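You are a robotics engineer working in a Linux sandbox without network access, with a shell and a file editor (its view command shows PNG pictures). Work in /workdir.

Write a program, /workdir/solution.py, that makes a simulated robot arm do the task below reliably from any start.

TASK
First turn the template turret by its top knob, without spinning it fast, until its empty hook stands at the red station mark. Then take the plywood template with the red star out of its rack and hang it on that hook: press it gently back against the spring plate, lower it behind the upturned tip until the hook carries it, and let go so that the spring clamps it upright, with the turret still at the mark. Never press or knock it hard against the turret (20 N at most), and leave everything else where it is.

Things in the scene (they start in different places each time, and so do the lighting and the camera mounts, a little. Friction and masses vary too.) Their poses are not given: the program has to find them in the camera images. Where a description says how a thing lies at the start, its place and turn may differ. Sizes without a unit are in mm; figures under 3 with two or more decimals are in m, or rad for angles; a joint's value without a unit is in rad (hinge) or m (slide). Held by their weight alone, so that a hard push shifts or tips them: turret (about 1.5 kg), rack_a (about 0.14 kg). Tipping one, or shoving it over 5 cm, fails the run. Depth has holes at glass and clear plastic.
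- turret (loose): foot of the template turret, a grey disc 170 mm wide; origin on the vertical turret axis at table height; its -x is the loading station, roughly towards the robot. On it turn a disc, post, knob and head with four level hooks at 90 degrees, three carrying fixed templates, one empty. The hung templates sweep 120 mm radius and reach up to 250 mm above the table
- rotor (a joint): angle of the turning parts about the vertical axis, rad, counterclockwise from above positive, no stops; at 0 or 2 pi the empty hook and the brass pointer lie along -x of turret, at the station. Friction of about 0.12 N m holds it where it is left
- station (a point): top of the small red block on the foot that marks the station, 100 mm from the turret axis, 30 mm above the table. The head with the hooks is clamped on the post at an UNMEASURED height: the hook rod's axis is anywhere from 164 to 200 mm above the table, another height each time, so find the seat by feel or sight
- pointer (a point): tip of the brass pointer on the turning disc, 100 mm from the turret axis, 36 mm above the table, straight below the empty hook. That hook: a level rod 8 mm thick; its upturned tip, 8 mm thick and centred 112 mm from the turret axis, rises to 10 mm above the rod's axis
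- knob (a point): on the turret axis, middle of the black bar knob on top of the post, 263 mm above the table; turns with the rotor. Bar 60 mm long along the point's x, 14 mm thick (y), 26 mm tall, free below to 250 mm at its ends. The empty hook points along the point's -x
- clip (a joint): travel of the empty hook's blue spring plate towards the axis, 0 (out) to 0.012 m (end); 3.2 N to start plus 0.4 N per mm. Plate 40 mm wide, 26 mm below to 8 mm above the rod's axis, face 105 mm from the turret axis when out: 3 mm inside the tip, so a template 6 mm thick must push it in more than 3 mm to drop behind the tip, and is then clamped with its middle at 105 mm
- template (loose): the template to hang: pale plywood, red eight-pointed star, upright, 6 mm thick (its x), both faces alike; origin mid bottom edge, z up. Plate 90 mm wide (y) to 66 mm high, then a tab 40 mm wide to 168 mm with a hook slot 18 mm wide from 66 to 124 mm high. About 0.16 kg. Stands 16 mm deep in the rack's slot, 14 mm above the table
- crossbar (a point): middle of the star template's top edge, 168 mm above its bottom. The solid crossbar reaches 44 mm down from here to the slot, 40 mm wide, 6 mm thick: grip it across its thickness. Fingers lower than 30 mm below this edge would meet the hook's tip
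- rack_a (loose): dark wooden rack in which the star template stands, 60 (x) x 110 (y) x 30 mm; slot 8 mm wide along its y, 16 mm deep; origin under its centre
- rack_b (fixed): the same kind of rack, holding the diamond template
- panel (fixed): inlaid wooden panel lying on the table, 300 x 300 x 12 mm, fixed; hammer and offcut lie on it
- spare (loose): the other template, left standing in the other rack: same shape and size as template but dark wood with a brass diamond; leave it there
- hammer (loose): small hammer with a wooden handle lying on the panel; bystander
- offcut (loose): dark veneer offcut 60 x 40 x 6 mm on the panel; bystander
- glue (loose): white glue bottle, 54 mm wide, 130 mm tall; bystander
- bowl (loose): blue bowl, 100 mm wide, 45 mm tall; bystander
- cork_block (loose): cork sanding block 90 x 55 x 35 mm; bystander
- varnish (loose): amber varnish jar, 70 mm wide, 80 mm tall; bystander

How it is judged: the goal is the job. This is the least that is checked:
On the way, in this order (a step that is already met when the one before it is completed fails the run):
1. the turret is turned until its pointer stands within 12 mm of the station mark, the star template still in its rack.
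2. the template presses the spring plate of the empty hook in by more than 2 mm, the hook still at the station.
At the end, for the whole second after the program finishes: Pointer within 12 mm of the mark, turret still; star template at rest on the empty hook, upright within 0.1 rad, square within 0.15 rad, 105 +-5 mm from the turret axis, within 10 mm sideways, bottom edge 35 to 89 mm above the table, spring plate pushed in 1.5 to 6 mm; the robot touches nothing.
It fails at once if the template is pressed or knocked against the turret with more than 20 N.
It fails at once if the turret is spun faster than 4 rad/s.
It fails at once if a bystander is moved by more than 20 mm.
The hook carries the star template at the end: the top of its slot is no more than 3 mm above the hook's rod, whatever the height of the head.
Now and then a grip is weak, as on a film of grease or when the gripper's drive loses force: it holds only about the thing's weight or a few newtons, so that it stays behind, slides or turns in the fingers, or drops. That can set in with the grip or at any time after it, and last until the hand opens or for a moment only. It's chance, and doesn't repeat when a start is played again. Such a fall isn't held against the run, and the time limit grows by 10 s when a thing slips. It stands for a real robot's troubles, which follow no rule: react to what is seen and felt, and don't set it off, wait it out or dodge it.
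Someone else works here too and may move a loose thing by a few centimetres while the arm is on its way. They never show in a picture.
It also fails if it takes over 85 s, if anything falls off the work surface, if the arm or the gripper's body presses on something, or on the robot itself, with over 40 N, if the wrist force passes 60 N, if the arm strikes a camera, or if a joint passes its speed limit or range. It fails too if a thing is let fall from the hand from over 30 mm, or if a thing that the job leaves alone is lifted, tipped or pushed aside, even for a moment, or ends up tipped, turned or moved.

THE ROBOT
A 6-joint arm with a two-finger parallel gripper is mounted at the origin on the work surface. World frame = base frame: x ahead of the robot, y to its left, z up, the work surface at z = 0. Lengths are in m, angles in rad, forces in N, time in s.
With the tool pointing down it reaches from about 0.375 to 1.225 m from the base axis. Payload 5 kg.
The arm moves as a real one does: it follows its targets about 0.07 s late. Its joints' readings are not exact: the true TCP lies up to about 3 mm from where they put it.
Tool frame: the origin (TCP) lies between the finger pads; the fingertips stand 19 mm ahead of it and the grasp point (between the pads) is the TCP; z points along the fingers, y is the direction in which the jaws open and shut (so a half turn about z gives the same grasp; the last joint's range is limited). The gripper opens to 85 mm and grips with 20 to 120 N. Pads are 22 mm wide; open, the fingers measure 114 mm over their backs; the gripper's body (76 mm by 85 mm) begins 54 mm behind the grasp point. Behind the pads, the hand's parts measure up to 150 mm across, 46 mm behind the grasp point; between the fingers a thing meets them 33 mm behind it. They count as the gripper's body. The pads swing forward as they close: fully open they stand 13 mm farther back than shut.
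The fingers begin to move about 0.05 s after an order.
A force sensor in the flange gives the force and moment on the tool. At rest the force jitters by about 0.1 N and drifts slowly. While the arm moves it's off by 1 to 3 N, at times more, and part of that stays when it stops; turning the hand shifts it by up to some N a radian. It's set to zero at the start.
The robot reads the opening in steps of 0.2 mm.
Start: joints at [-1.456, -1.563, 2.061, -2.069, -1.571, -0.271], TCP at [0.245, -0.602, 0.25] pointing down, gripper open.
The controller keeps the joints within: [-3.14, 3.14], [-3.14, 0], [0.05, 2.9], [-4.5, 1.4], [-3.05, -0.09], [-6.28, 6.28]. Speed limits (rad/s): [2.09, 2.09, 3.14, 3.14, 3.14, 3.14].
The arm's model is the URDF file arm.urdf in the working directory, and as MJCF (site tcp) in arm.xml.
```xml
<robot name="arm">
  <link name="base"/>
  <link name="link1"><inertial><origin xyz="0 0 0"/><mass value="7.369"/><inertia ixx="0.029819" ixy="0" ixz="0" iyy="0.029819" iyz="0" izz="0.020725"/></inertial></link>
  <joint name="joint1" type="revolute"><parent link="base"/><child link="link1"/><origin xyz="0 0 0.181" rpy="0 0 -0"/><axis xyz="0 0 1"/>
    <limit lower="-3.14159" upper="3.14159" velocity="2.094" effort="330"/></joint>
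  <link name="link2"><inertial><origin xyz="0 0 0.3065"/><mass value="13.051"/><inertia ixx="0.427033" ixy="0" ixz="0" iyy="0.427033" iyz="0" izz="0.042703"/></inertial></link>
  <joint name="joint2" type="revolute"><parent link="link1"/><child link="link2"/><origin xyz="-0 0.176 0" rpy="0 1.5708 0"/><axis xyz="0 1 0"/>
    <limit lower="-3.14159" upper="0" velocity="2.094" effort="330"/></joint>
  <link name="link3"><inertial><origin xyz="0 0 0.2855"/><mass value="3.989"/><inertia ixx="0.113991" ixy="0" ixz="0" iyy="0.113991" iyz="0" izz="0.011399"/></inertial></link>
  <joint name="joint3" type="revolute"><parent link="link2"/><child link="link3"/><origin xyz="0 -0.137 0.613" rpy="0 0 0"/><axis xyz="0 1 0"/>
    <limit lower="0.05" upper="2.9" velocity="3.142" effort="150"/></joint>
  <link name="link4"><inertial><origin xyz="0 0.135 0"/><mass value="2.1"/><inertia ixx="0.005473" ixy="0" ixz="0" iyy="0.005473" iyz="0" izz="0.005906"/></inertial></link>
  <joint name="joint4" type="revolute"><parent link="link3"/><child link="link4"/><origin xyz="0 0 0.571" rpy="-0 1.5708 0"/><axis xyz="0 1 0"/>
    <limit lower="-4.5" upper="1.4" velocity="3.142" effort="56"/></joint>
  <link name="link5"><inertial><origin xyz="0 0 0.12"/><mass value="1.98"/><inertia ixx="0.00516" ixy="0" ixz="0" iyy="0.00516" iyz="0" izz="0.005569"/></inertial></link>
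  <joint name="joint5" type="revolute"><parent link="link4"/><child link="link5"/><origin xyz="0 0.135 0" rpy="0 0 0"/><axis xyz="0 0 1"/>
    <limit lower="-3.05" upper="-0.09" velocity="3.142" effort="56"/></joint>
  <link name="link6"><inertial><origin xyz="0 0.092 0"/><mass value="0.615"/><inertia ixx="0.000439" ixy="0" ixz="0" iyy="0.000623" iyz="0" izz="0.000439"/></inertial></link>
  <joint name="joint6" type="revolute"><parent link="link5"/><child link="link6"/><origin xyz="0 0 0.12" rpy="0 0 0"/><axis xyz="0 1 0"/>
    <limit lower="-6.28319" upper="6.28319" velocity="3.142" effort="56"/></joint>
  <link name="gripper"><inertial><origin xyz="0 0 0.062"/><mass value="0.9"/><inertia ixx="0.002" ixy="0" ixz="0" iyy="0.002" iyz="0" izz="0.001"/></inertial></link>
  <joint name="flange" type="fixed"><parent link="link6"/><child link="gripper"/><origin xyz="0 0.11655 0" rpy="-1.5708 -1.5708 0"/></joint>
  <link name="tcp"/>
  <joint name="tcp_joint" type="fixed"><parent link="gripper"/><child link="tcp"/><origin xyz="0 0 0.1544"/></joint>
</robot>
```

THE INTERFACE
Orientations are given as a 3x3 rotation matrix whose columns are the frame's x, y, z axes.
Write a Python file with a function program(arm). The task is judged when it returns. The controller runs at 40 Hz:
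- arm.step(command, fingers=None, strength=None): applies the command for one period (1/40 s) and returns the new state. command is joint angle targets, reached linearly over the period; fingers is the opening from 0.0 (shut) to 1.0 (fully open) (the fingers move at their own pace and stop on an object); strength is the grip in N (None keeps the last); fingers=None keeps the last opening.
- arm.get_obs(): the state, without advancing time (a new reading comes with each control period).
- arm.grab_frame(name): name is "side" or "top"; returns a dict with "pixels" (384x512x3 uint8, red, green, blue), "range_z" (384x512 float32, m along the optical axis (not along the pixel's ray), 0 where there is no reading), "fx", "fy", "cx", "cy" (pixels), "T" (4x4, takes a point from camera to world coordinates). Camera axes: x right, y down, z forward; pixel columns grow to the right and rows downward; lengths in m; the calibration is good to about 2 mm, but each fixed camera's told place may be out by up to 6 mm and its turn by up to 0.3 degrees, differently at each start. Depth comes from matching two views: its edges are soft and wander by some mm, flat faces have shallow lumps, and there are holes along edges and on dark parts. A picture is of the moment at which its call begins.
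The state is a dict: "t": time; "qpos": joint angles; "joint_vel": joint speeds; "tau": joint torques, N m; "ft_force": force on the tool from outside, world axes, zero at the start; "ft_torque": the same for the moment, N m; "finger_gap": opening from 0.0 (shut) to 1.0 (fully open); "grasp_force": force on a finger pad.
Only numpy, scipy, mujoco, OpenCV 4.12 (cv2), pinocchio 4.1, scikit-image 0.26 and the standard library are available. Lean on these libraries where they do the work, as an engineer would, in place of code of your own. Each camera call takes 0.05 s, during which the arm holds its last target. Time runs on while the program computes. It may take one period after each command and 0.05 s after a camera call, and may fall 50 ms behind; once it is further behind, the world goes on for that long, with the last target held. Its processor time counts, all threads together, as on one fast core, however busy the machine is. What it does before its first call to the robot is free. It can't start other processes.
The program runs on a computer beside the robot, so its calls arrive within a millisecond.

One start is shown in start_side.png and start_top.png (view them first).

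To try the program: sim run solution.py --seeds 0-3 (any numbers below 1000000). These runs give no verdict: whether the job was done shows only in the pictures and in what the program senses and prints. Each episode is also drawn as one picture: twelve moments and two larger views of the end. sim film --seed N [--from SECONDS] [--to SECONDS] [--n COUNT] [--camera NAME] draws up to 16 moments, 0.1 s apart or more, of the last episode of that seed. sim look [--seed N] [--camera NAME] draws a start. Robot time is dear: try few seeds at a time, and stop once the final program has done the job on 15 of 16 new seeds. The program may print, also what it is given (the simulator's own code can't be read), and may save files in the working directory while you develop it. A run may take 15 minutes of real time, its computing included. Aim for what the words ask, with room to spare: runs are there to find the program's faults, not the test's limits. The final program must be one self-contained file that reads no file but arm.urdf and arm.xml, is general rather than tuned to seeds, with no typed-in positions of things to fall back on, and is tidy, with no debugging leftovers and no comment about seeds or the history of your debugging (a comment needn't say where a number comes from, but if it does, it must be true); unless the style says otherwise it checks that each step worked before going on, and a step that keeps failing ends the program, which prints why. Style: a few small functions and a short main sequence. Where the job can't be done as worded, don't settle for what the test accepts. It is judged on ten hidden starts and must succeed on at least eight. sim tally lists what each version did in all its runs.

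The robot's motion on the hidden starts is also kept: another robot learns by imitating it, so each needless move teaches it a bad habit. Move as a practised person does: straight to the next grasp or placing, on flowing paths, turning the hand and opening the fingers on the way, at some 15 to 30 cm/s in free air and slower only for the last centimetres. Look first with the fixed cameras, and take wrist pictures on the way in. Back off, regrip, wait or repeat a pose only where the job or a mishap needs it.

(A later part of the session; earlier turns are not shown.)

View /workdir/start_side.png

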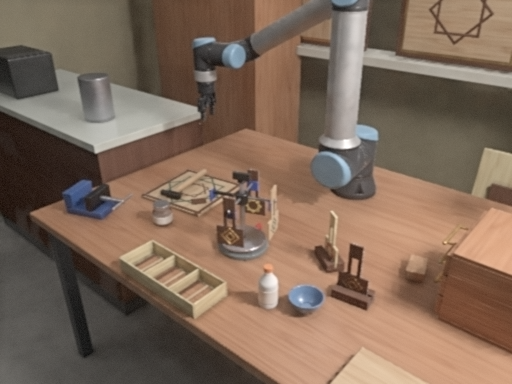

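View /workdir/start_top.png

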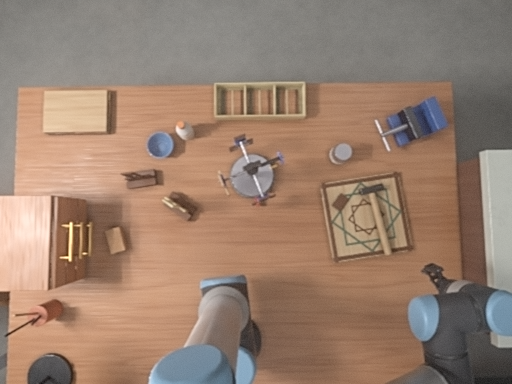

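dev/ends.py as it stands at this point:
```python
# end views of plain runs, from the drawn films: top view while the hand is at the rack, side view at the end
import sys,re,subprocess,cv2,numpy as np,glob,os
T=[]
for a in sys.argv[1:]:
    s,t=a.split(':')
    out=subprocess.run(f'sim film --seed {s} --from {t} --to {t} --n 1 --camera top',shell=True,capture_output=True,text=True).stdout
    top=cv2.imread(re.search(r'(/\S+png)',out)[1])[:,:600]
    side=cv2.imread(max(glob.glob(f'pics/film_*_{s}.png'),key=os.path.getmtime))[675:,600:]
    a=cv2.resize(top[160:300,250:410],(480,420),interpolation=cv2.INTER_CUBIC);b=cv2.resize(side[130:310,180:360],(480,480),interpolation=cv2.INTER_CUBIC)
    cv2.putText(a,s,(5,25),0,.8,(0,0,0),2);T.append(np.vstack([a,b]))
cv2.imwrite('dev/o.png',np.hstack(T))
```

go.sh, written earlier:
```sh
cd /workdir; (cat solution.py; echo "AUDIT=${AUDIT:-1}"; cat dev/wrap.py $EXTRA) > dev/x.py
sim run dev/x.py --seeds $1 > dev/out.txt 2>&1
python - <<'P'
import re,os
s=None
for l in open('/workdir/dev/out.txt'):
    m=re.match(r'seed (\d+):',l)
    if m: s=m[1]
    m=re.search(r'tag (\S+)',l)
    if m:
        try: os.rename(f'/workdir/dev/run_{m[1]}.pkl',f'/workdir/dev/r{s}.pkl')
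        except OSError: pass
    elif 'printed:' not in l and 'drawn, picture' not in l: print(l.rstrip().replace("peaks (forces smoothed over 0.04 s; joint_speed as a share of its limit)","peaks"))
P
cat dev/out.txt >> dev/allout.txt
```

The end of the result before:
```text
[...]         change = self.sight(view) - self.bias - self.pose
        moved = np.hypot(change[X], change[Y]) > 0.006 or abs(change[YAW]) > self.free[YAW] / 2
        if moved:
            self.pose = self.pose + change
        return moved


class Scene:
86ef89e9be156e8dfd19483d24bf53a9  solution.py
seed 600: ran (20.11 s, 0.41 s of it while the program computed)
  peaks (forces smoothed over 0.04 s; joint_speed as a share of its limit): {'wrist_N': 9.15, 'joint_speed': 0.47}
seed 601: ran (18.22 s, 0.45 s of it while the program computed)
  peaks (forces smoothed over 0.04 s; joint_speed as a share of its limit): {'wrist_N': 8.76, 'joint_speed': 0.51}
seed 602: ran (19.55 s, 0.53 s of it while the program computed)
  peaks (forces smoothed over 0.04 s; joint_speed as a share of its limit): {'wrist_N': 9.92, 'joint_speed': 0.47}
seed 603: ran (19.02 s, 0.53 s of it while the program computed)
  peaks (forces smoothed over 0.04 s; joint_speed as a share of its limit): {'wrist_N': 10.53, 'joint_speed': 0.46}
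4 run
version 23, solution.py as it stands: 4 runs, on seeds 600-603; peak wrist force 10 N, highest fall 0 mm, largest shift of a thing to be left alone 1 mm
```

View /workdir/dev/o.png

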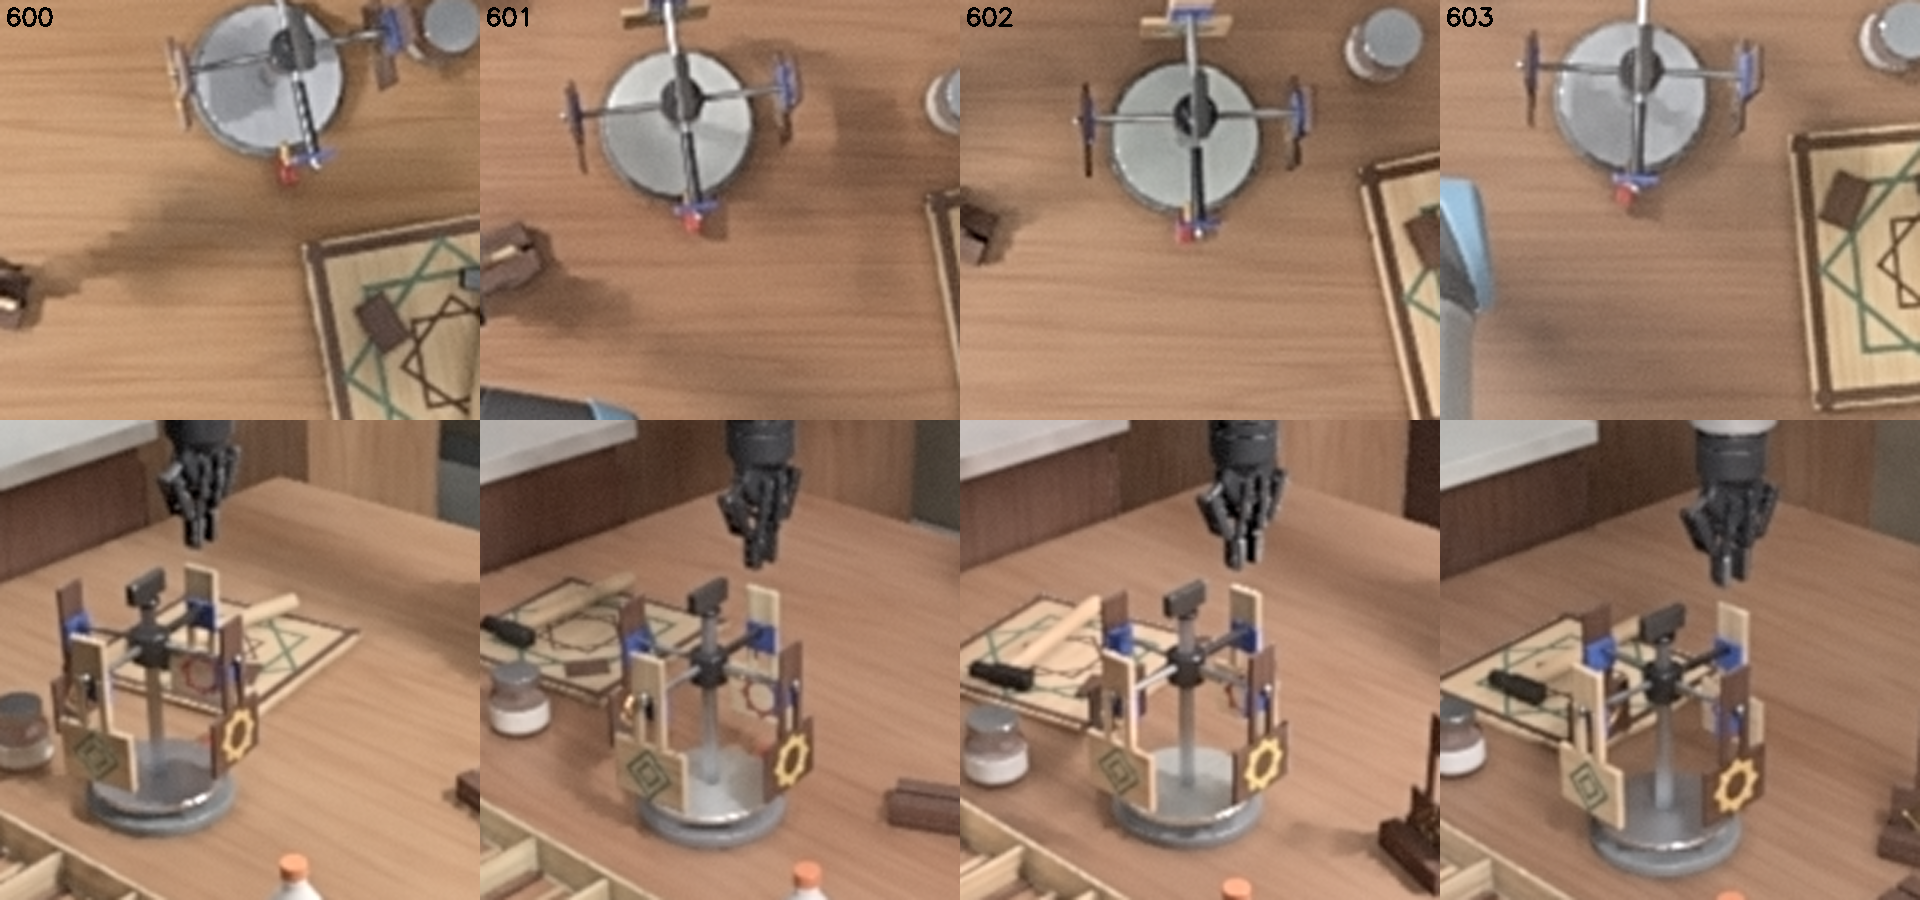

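```bash
cd /workdir && sim run solution.py --seeds 604-607 | tee -a dev/final.txt | grep -v drawn; sim tally | tail -1; python dev/ends.py 604:11.8 605:11.8 606:11.8 607:11.8
```

View /workdir/dev/o.png

```text
seed 604: ran (19.12 s, 0.42 s of it while the program computed)
  peaks (forces smoothed over 0.04 s; joint_speed as a share of its limit): {'wrist_N': 8.29, 'joint_speed': 0.47}
seed 605: ran (19.8 s, 0.47 s of it while the program computed)
  peaks (forces smoothed over 0.04 s; joint_speed as a share of its limit): {'wrist_N': 10.0, 'joint_speed': 0.47}
seed 606: ran (19.99 s, 0.47 s of it while the program computed)
  peaks (forces smoothed over 0.04 s; joint_speed as a share of its limit): {'wrist_N': 10.67, 'joint_speed': 0.47}; upsets: ['turret was moved 31 mm at 3.6 s']
seed 607: ran (21.42 s, 0.42 s of it while the program computed)
  peaks (forces smoothed over 0.04 s; joint_speed as a share of its limit): {'wrist_N': 8.72, 'joint_speed': 0.47}; upsets: ['turret was moved 21 mm at 3.9 s']
4 run
version 23, solution.py as it stands: 8 runs, on seeds 600-607; peak wrist force 11 N, highest fall 0 mm, largest shift of a thing to be left alone 1 mm
```

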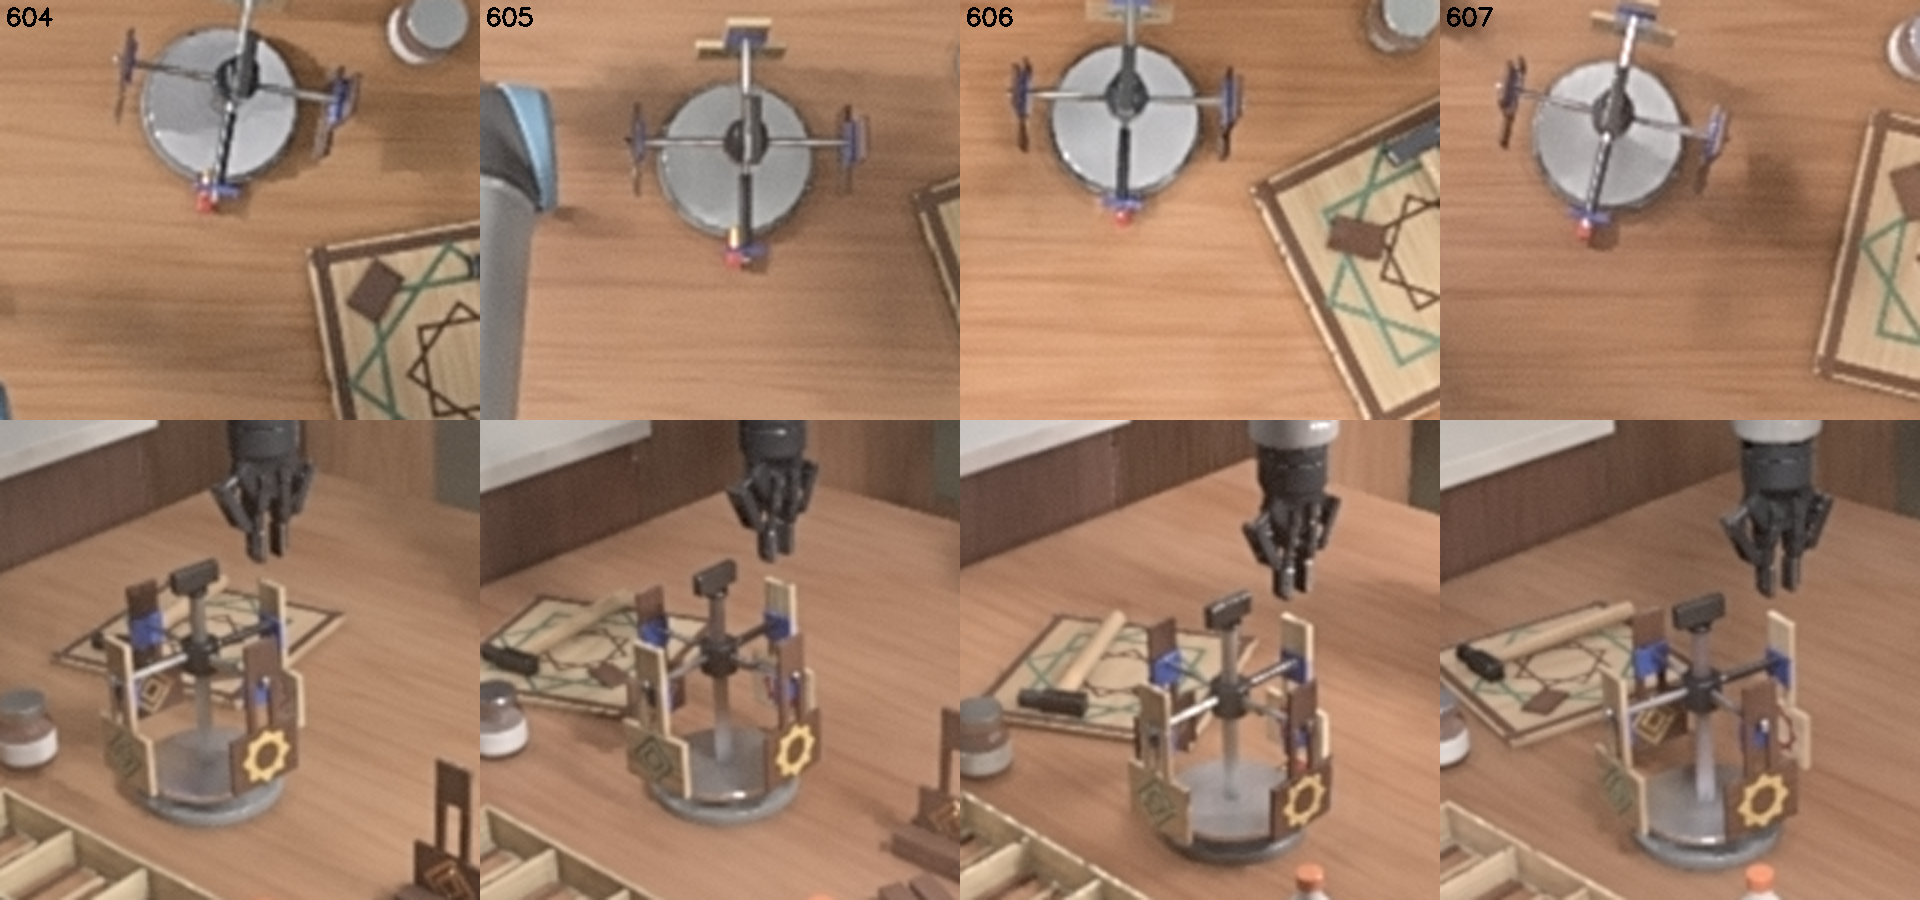

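```bash
cd /workdir && sim run solution.py --seeds 608-611 | tee -a dev/final.txt | grep -v drawn; sim tally | tail -1; python dev/ends.py 608:11.8 609:11.8 610:11.8 611:11.8
```

View /workdir/dev/o.png

```text
seed 608: ran (21.66 s, 0.51 s of it while the program computed)
  peaks (forces smoothed over 0.04 s; joint_speed as a share of its limit): {'wrist_N': 9.7, 'joint_speed': 0.47}; upsets: ['turret was moved 16 mm at 3.9 s']
seed 609: ran (21.07 s, 0.44 s of it while the program computed)
  peaks (forces smoothed over 0.04 s; joint_speed as a share of its limit): {'wrist_N': 9.4, 'joint_speed': 0.47}; upsets: ['turret was moved 28 mm at 4.2 s']
seed 610: ran (19.72 s, 0.45 s of it while the program computed)
  peaks (forces smoothed over 0.04 s; joint_speed as a share of its limit): {'wrist_N': 9.46, 'joint_speed': 0.49}
seed 611: ran (20.35 s, 0.53 s of it while the program computed)
  peaks (forces smoothed over 0.04 s; joint_speed as a share of its limit): {'wrist_N': 9.63, 'joint_speed': 0.51}
4 run
version 23, solution.py as it stands: 12 runs, on seeds 600-611; peak wrist force 11 N, highest fall 0 mm, largest shift of a thing to be left alone 1 mm
```

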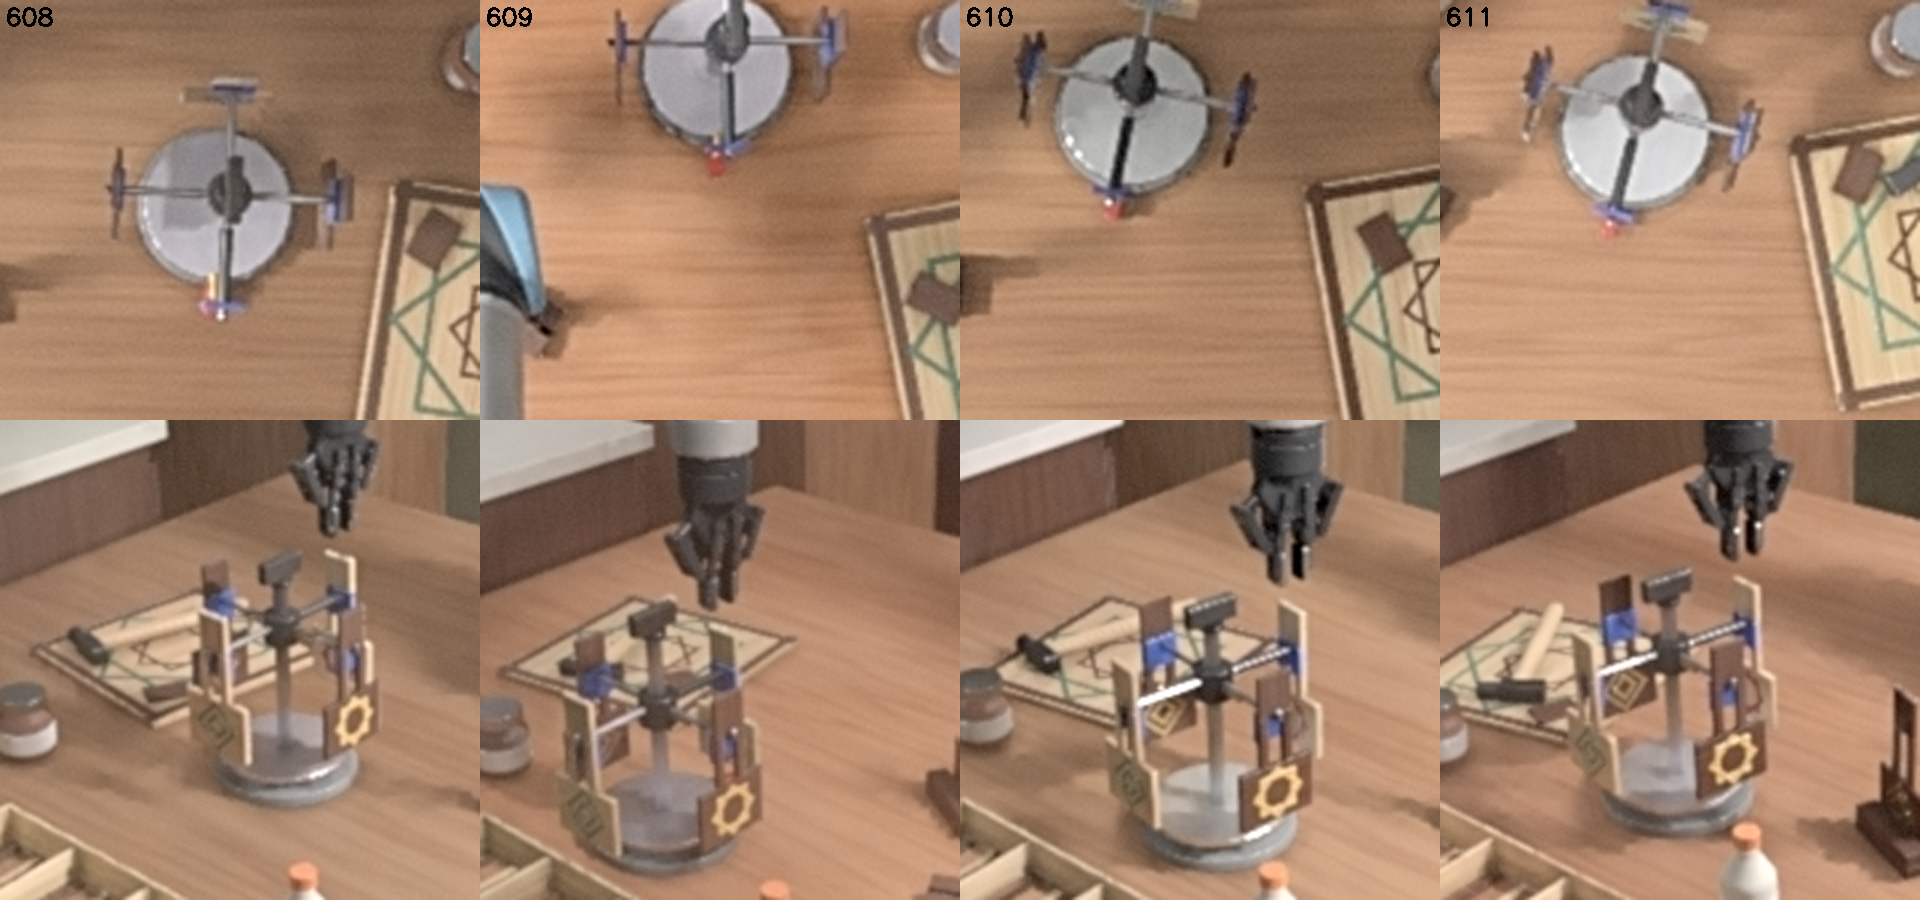

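```bash
cd /workdir && sim run solution.py --seeds 612-615 | tee -a dev/final.txt | grep -v drawn; sim tally | tail -5; md5sum solution.py; wc -l solution.py; python dev/ends.py 612:11.8 613:11.8 614:11.8 615:11.8
```

View /workdir/dev/o.png

```text
seed 612: ran (19.38 s, 0.46 s of it while the program computed)
  peaks (forces smoothed over 0.04 s; joint_speed as a share of its limit): {'wrist_N': 8.76, 'joint_speed': 0.57}
seed 613: ran (29.5 s, 0.45 s of it while the program computed)
  peaks (forces smoothed over 0.04 s; joint_speed as a share of its limit): {'wrist_N': 13.59, 'joint_speed': 0.53}
seed 614: ran (18.47 s, 0.47 s of it while the program computed)
  peaks (forces smoothed over 0.04 s; joint_speed as a share of its limit): {'wrist_N': 10.91, 'joint_speed': 0.47}
seed 615: ran (20.82 s, 0.45 s of it while the program computed)
  peaks (forces smoothed over 0.04 s; joint_speed as a share of its limit): {'wrist_N': 9.04, 'joint_speed': 0.48}; upsets: ['turret was moved 25 mm at 3.3 s']
4 run
version 19, solution.py: 16 runs, on seeds 400-415; peak wrist force 11 N, highest fall 0 mm, largest shift of a thing to be left alone 26 mm
version 20, dev/x.py: 3 runs, on seeds 29,333,412; peak wrist force 9 N, highest fall 0 mm, largest shift of a thing to be left alone 0 mm
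version 21, solution.py: 12 runs, on seeds 500-511; peak wrist force 10 N, highest fall 0 mm, largest shift of a thing to be left alone 1 mm
version 22, dev/x.py: 2 runs, on seeds 506,511; peak wrist force 10 N, highest fall 0 mm, largest shift of a thing to be left alone 0 mm
version 23, solution.py as it stands: 16 runs, on seeds 600-615; peak wrist force 14 N, highest fall 0 mm, largest shift of a thing to be left alone 1 mm
86ef89e9be156e8dfd19483d24bf53a9  solution.py
1006 solution.py
```

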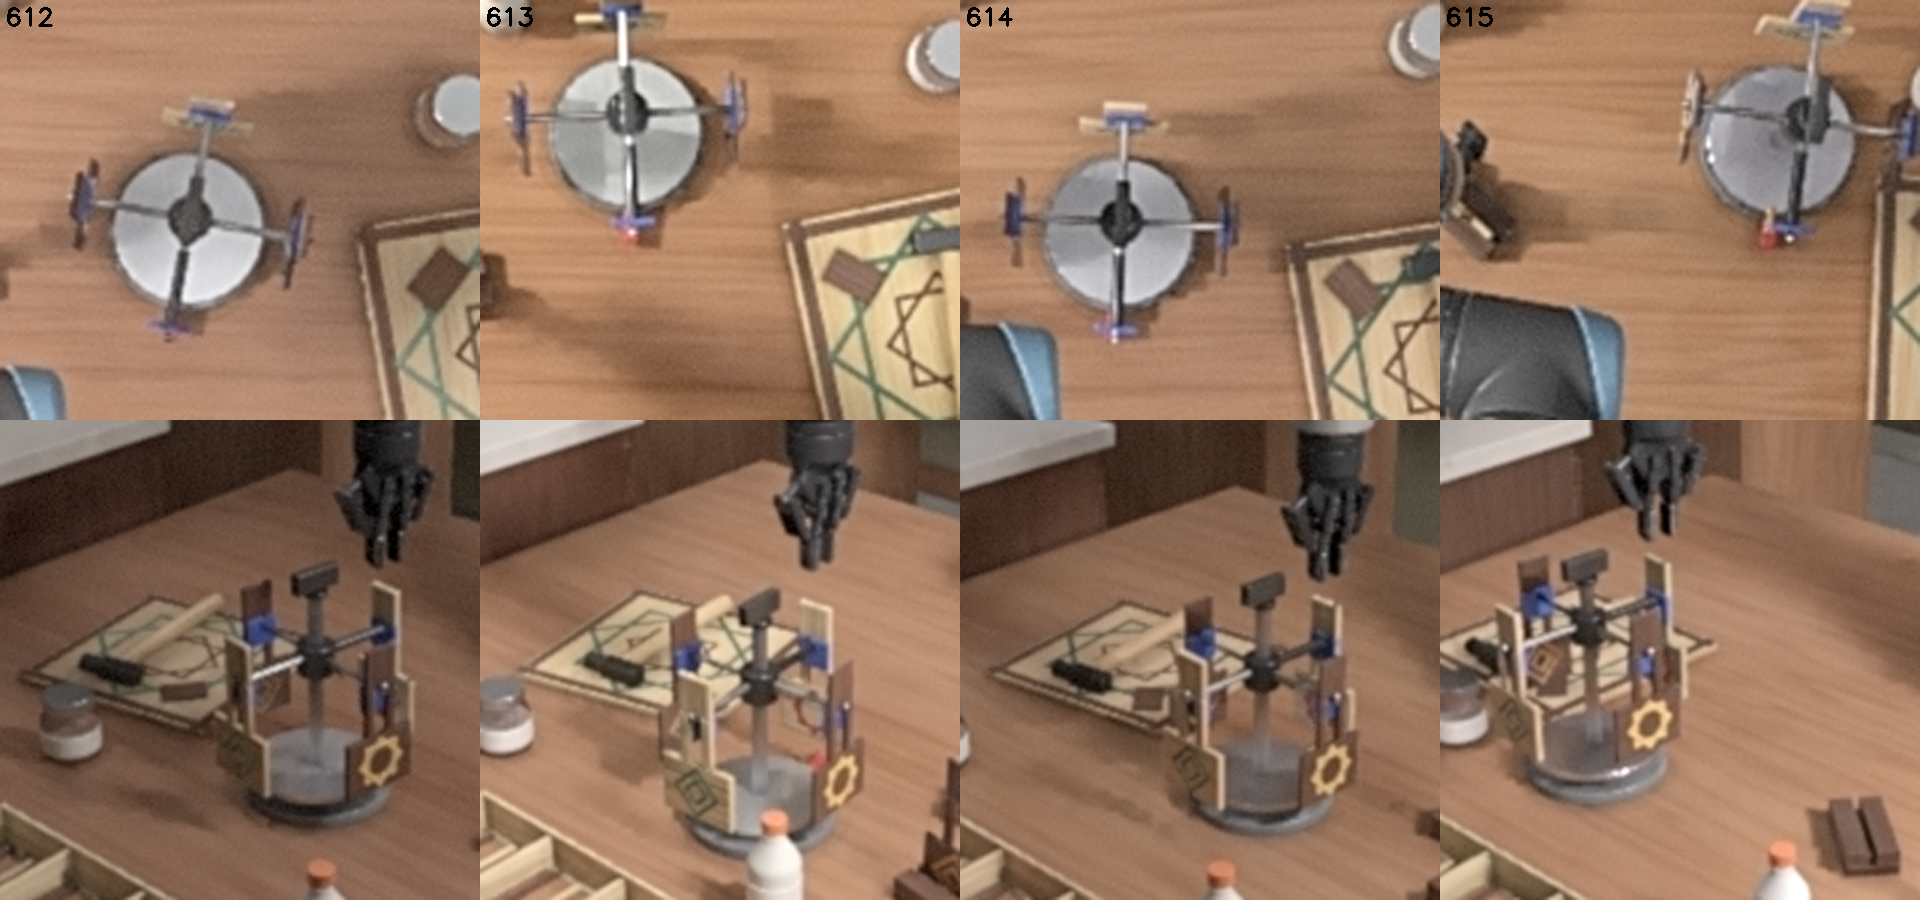

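```bash
cd /workdir && md5sum solution.py; f=$(sim film --seed 613 --from 13.5 --to 28.5 --n 16 --camera side | grep -o '/.*png'); python - <<E
import cv2,numpy as np
im=cv2.imread('$f');h,w=im.shape[0]//4,im.shape[1]//4
T=[]
for k in range(16):
    t=im[k//4*h:(k//4+1)*h,k%4*w:(k%4+1)*w];c=cv2.resize(t[55:160,110:215],(420,420),interpolation=cv2.INTER_CUBIC);cv2.putText(c,'%.1f'%(13.5+k),(5,25),0,.8,(0,255,255),2);T.append(c)
cv2.imwrite('dev/o1.png',np.vstack([np.hstack(T[i:i+4]) for i in range(0,16,4)]))
E
```

View /workdir/dev/o1.png

```text
86ef89e9be156e8dfd19483d24bf53a9  solution.py
```

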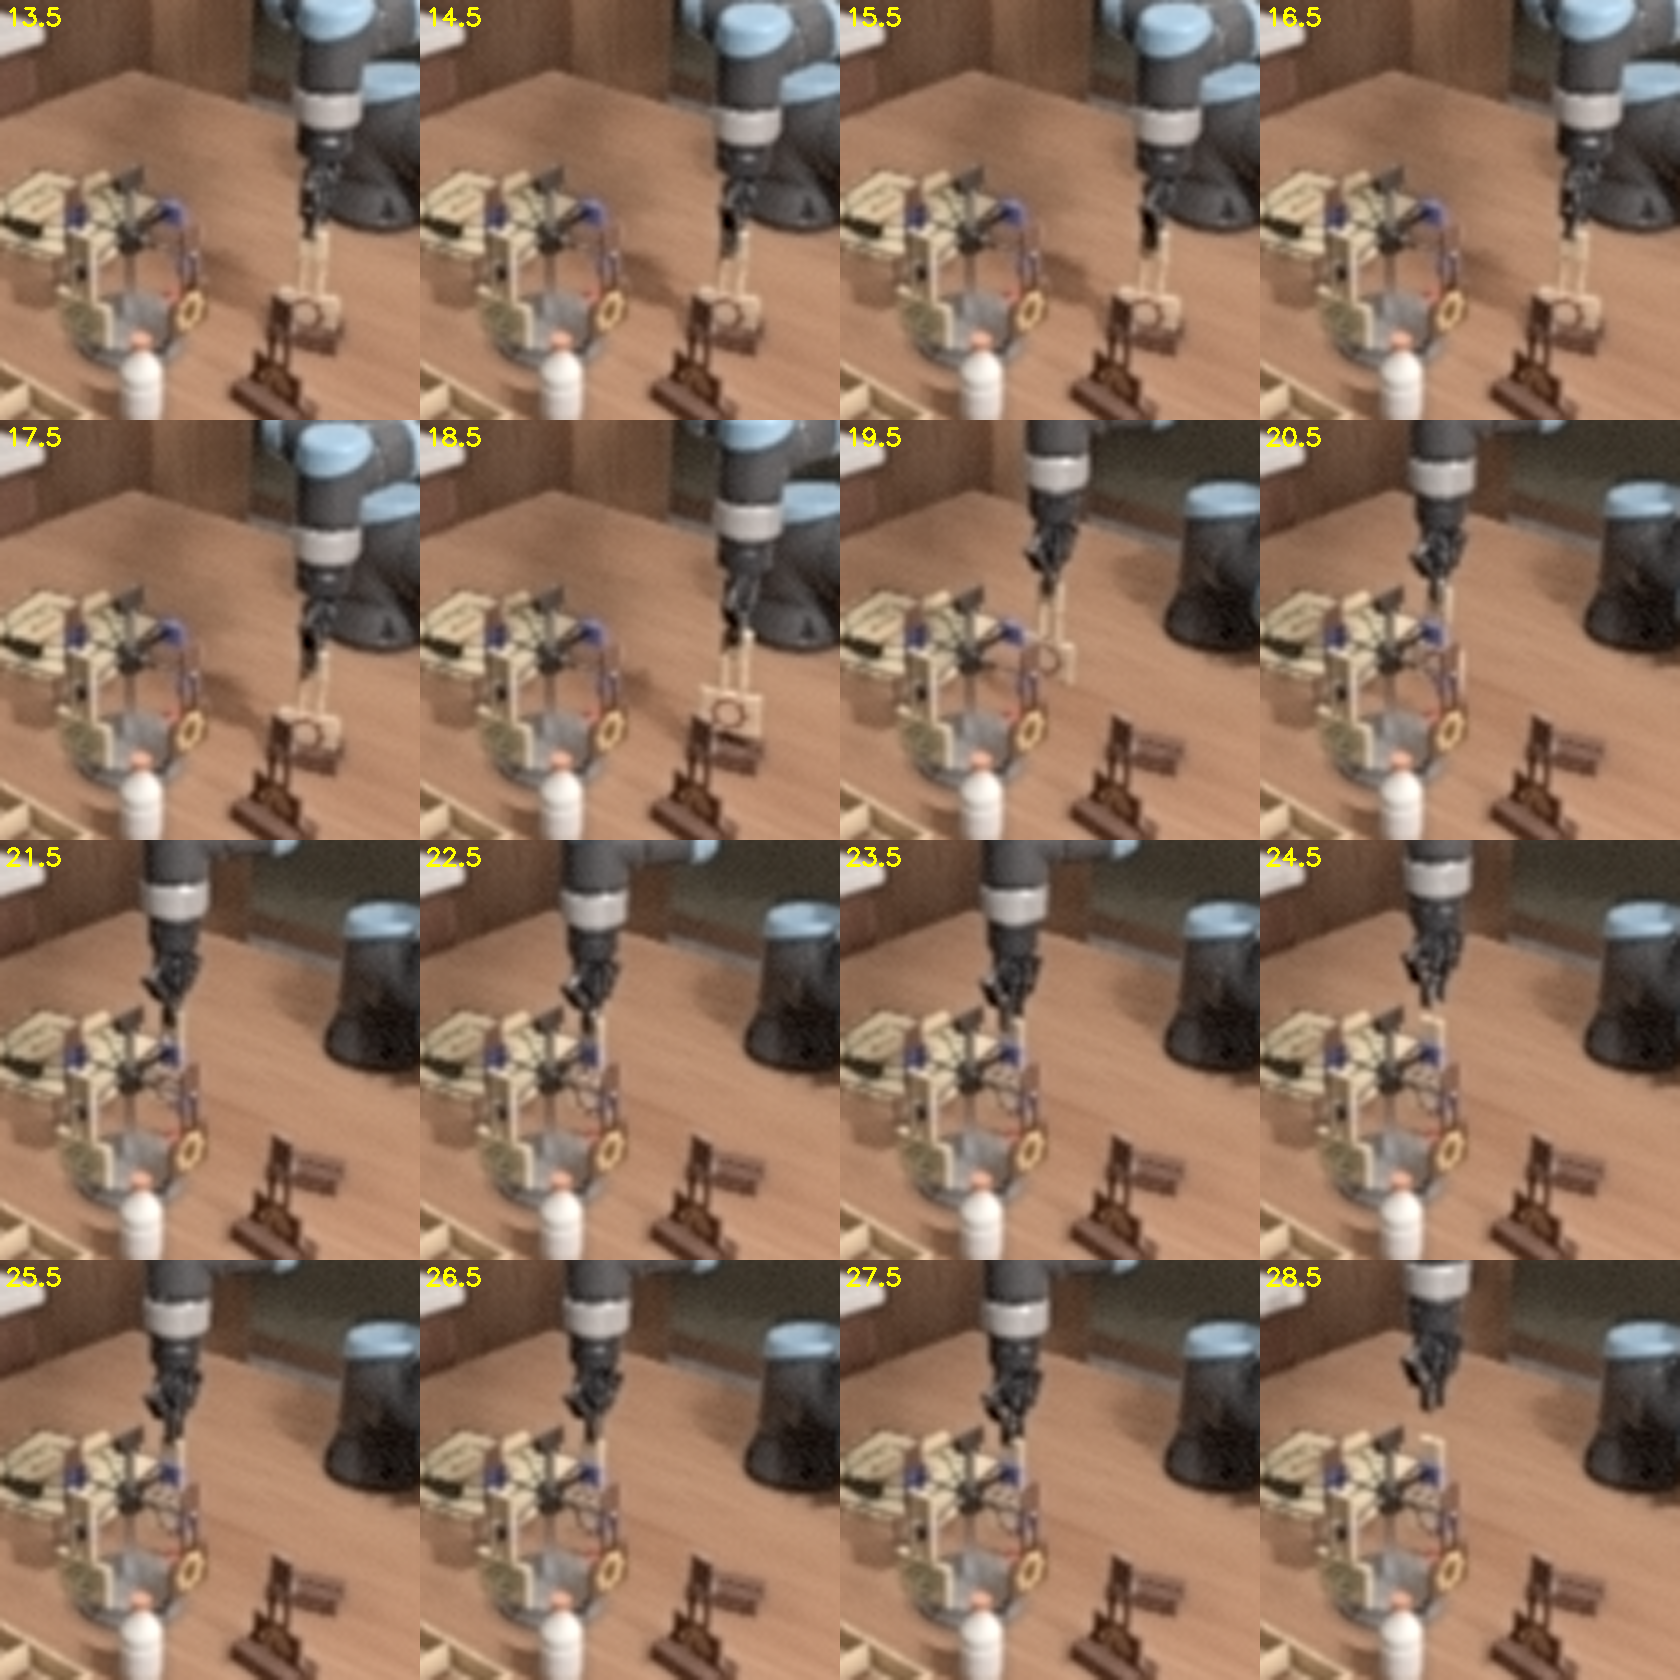

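```bash
cd /workdir && bash dev/go.sh 613; python dev/audit.py 613
```

```text
seed 613: ran (20.63 s, 0.38 s of it while the program computed)
  peaks: {'wrist_N': 10.37, 'joint_speed': 0.54}
     0.00 mark 3.249 (near 3.054) 90
    turret [ 618.7  -51.2 1540.9  179.4] bias [ 2.8  5.5 -0.3  0. ] turn 1.71 rack [444.2 146.6 307.2   0. ] bias [ 2.8  5.6 -0.5  0. ]
     5.51 grip True gap 13.1 F 31
     6.48 mark 3.221 (near 3.249) 254
     7.38 axis-est [-3.1 -3.2] hand-axis [-3.2 -0.3]
     7.43 sight turret [  1.9  -1.1 -13.6   0. ]
    10.26 mark 3.242 (near 3.229) 54
    10.26 at_mark True 0.0 mm
    11.16 grip True gap 4.7 F 59
    11.56 route [array([440.9,  90.4, 225.8]), array([440.9,  37.5, 228.7]), array([441.1, -68.3, 234.4])]
    12.93 template_near [ 0.  -3.6  1.5  0.   5.1]
    12.93 template_near [ 0.  -0.1  0.1  0.   0. ]
    14.28 thread True radius 107.1
    16.01 seat True dz -0.5 [-8.7  0.  10.2]
    16.91 template_near [ 0.   1.7 -1.5  0.   0. ]
    16.91 END
    audit top-robot [-0.1 -1.1  9.5]
1 run
613 score 0.65 radial 104.2 lateral -1.8 gap above rod -0.8 tilt -0.035 mark off 2.2 mm (strength 61)
```

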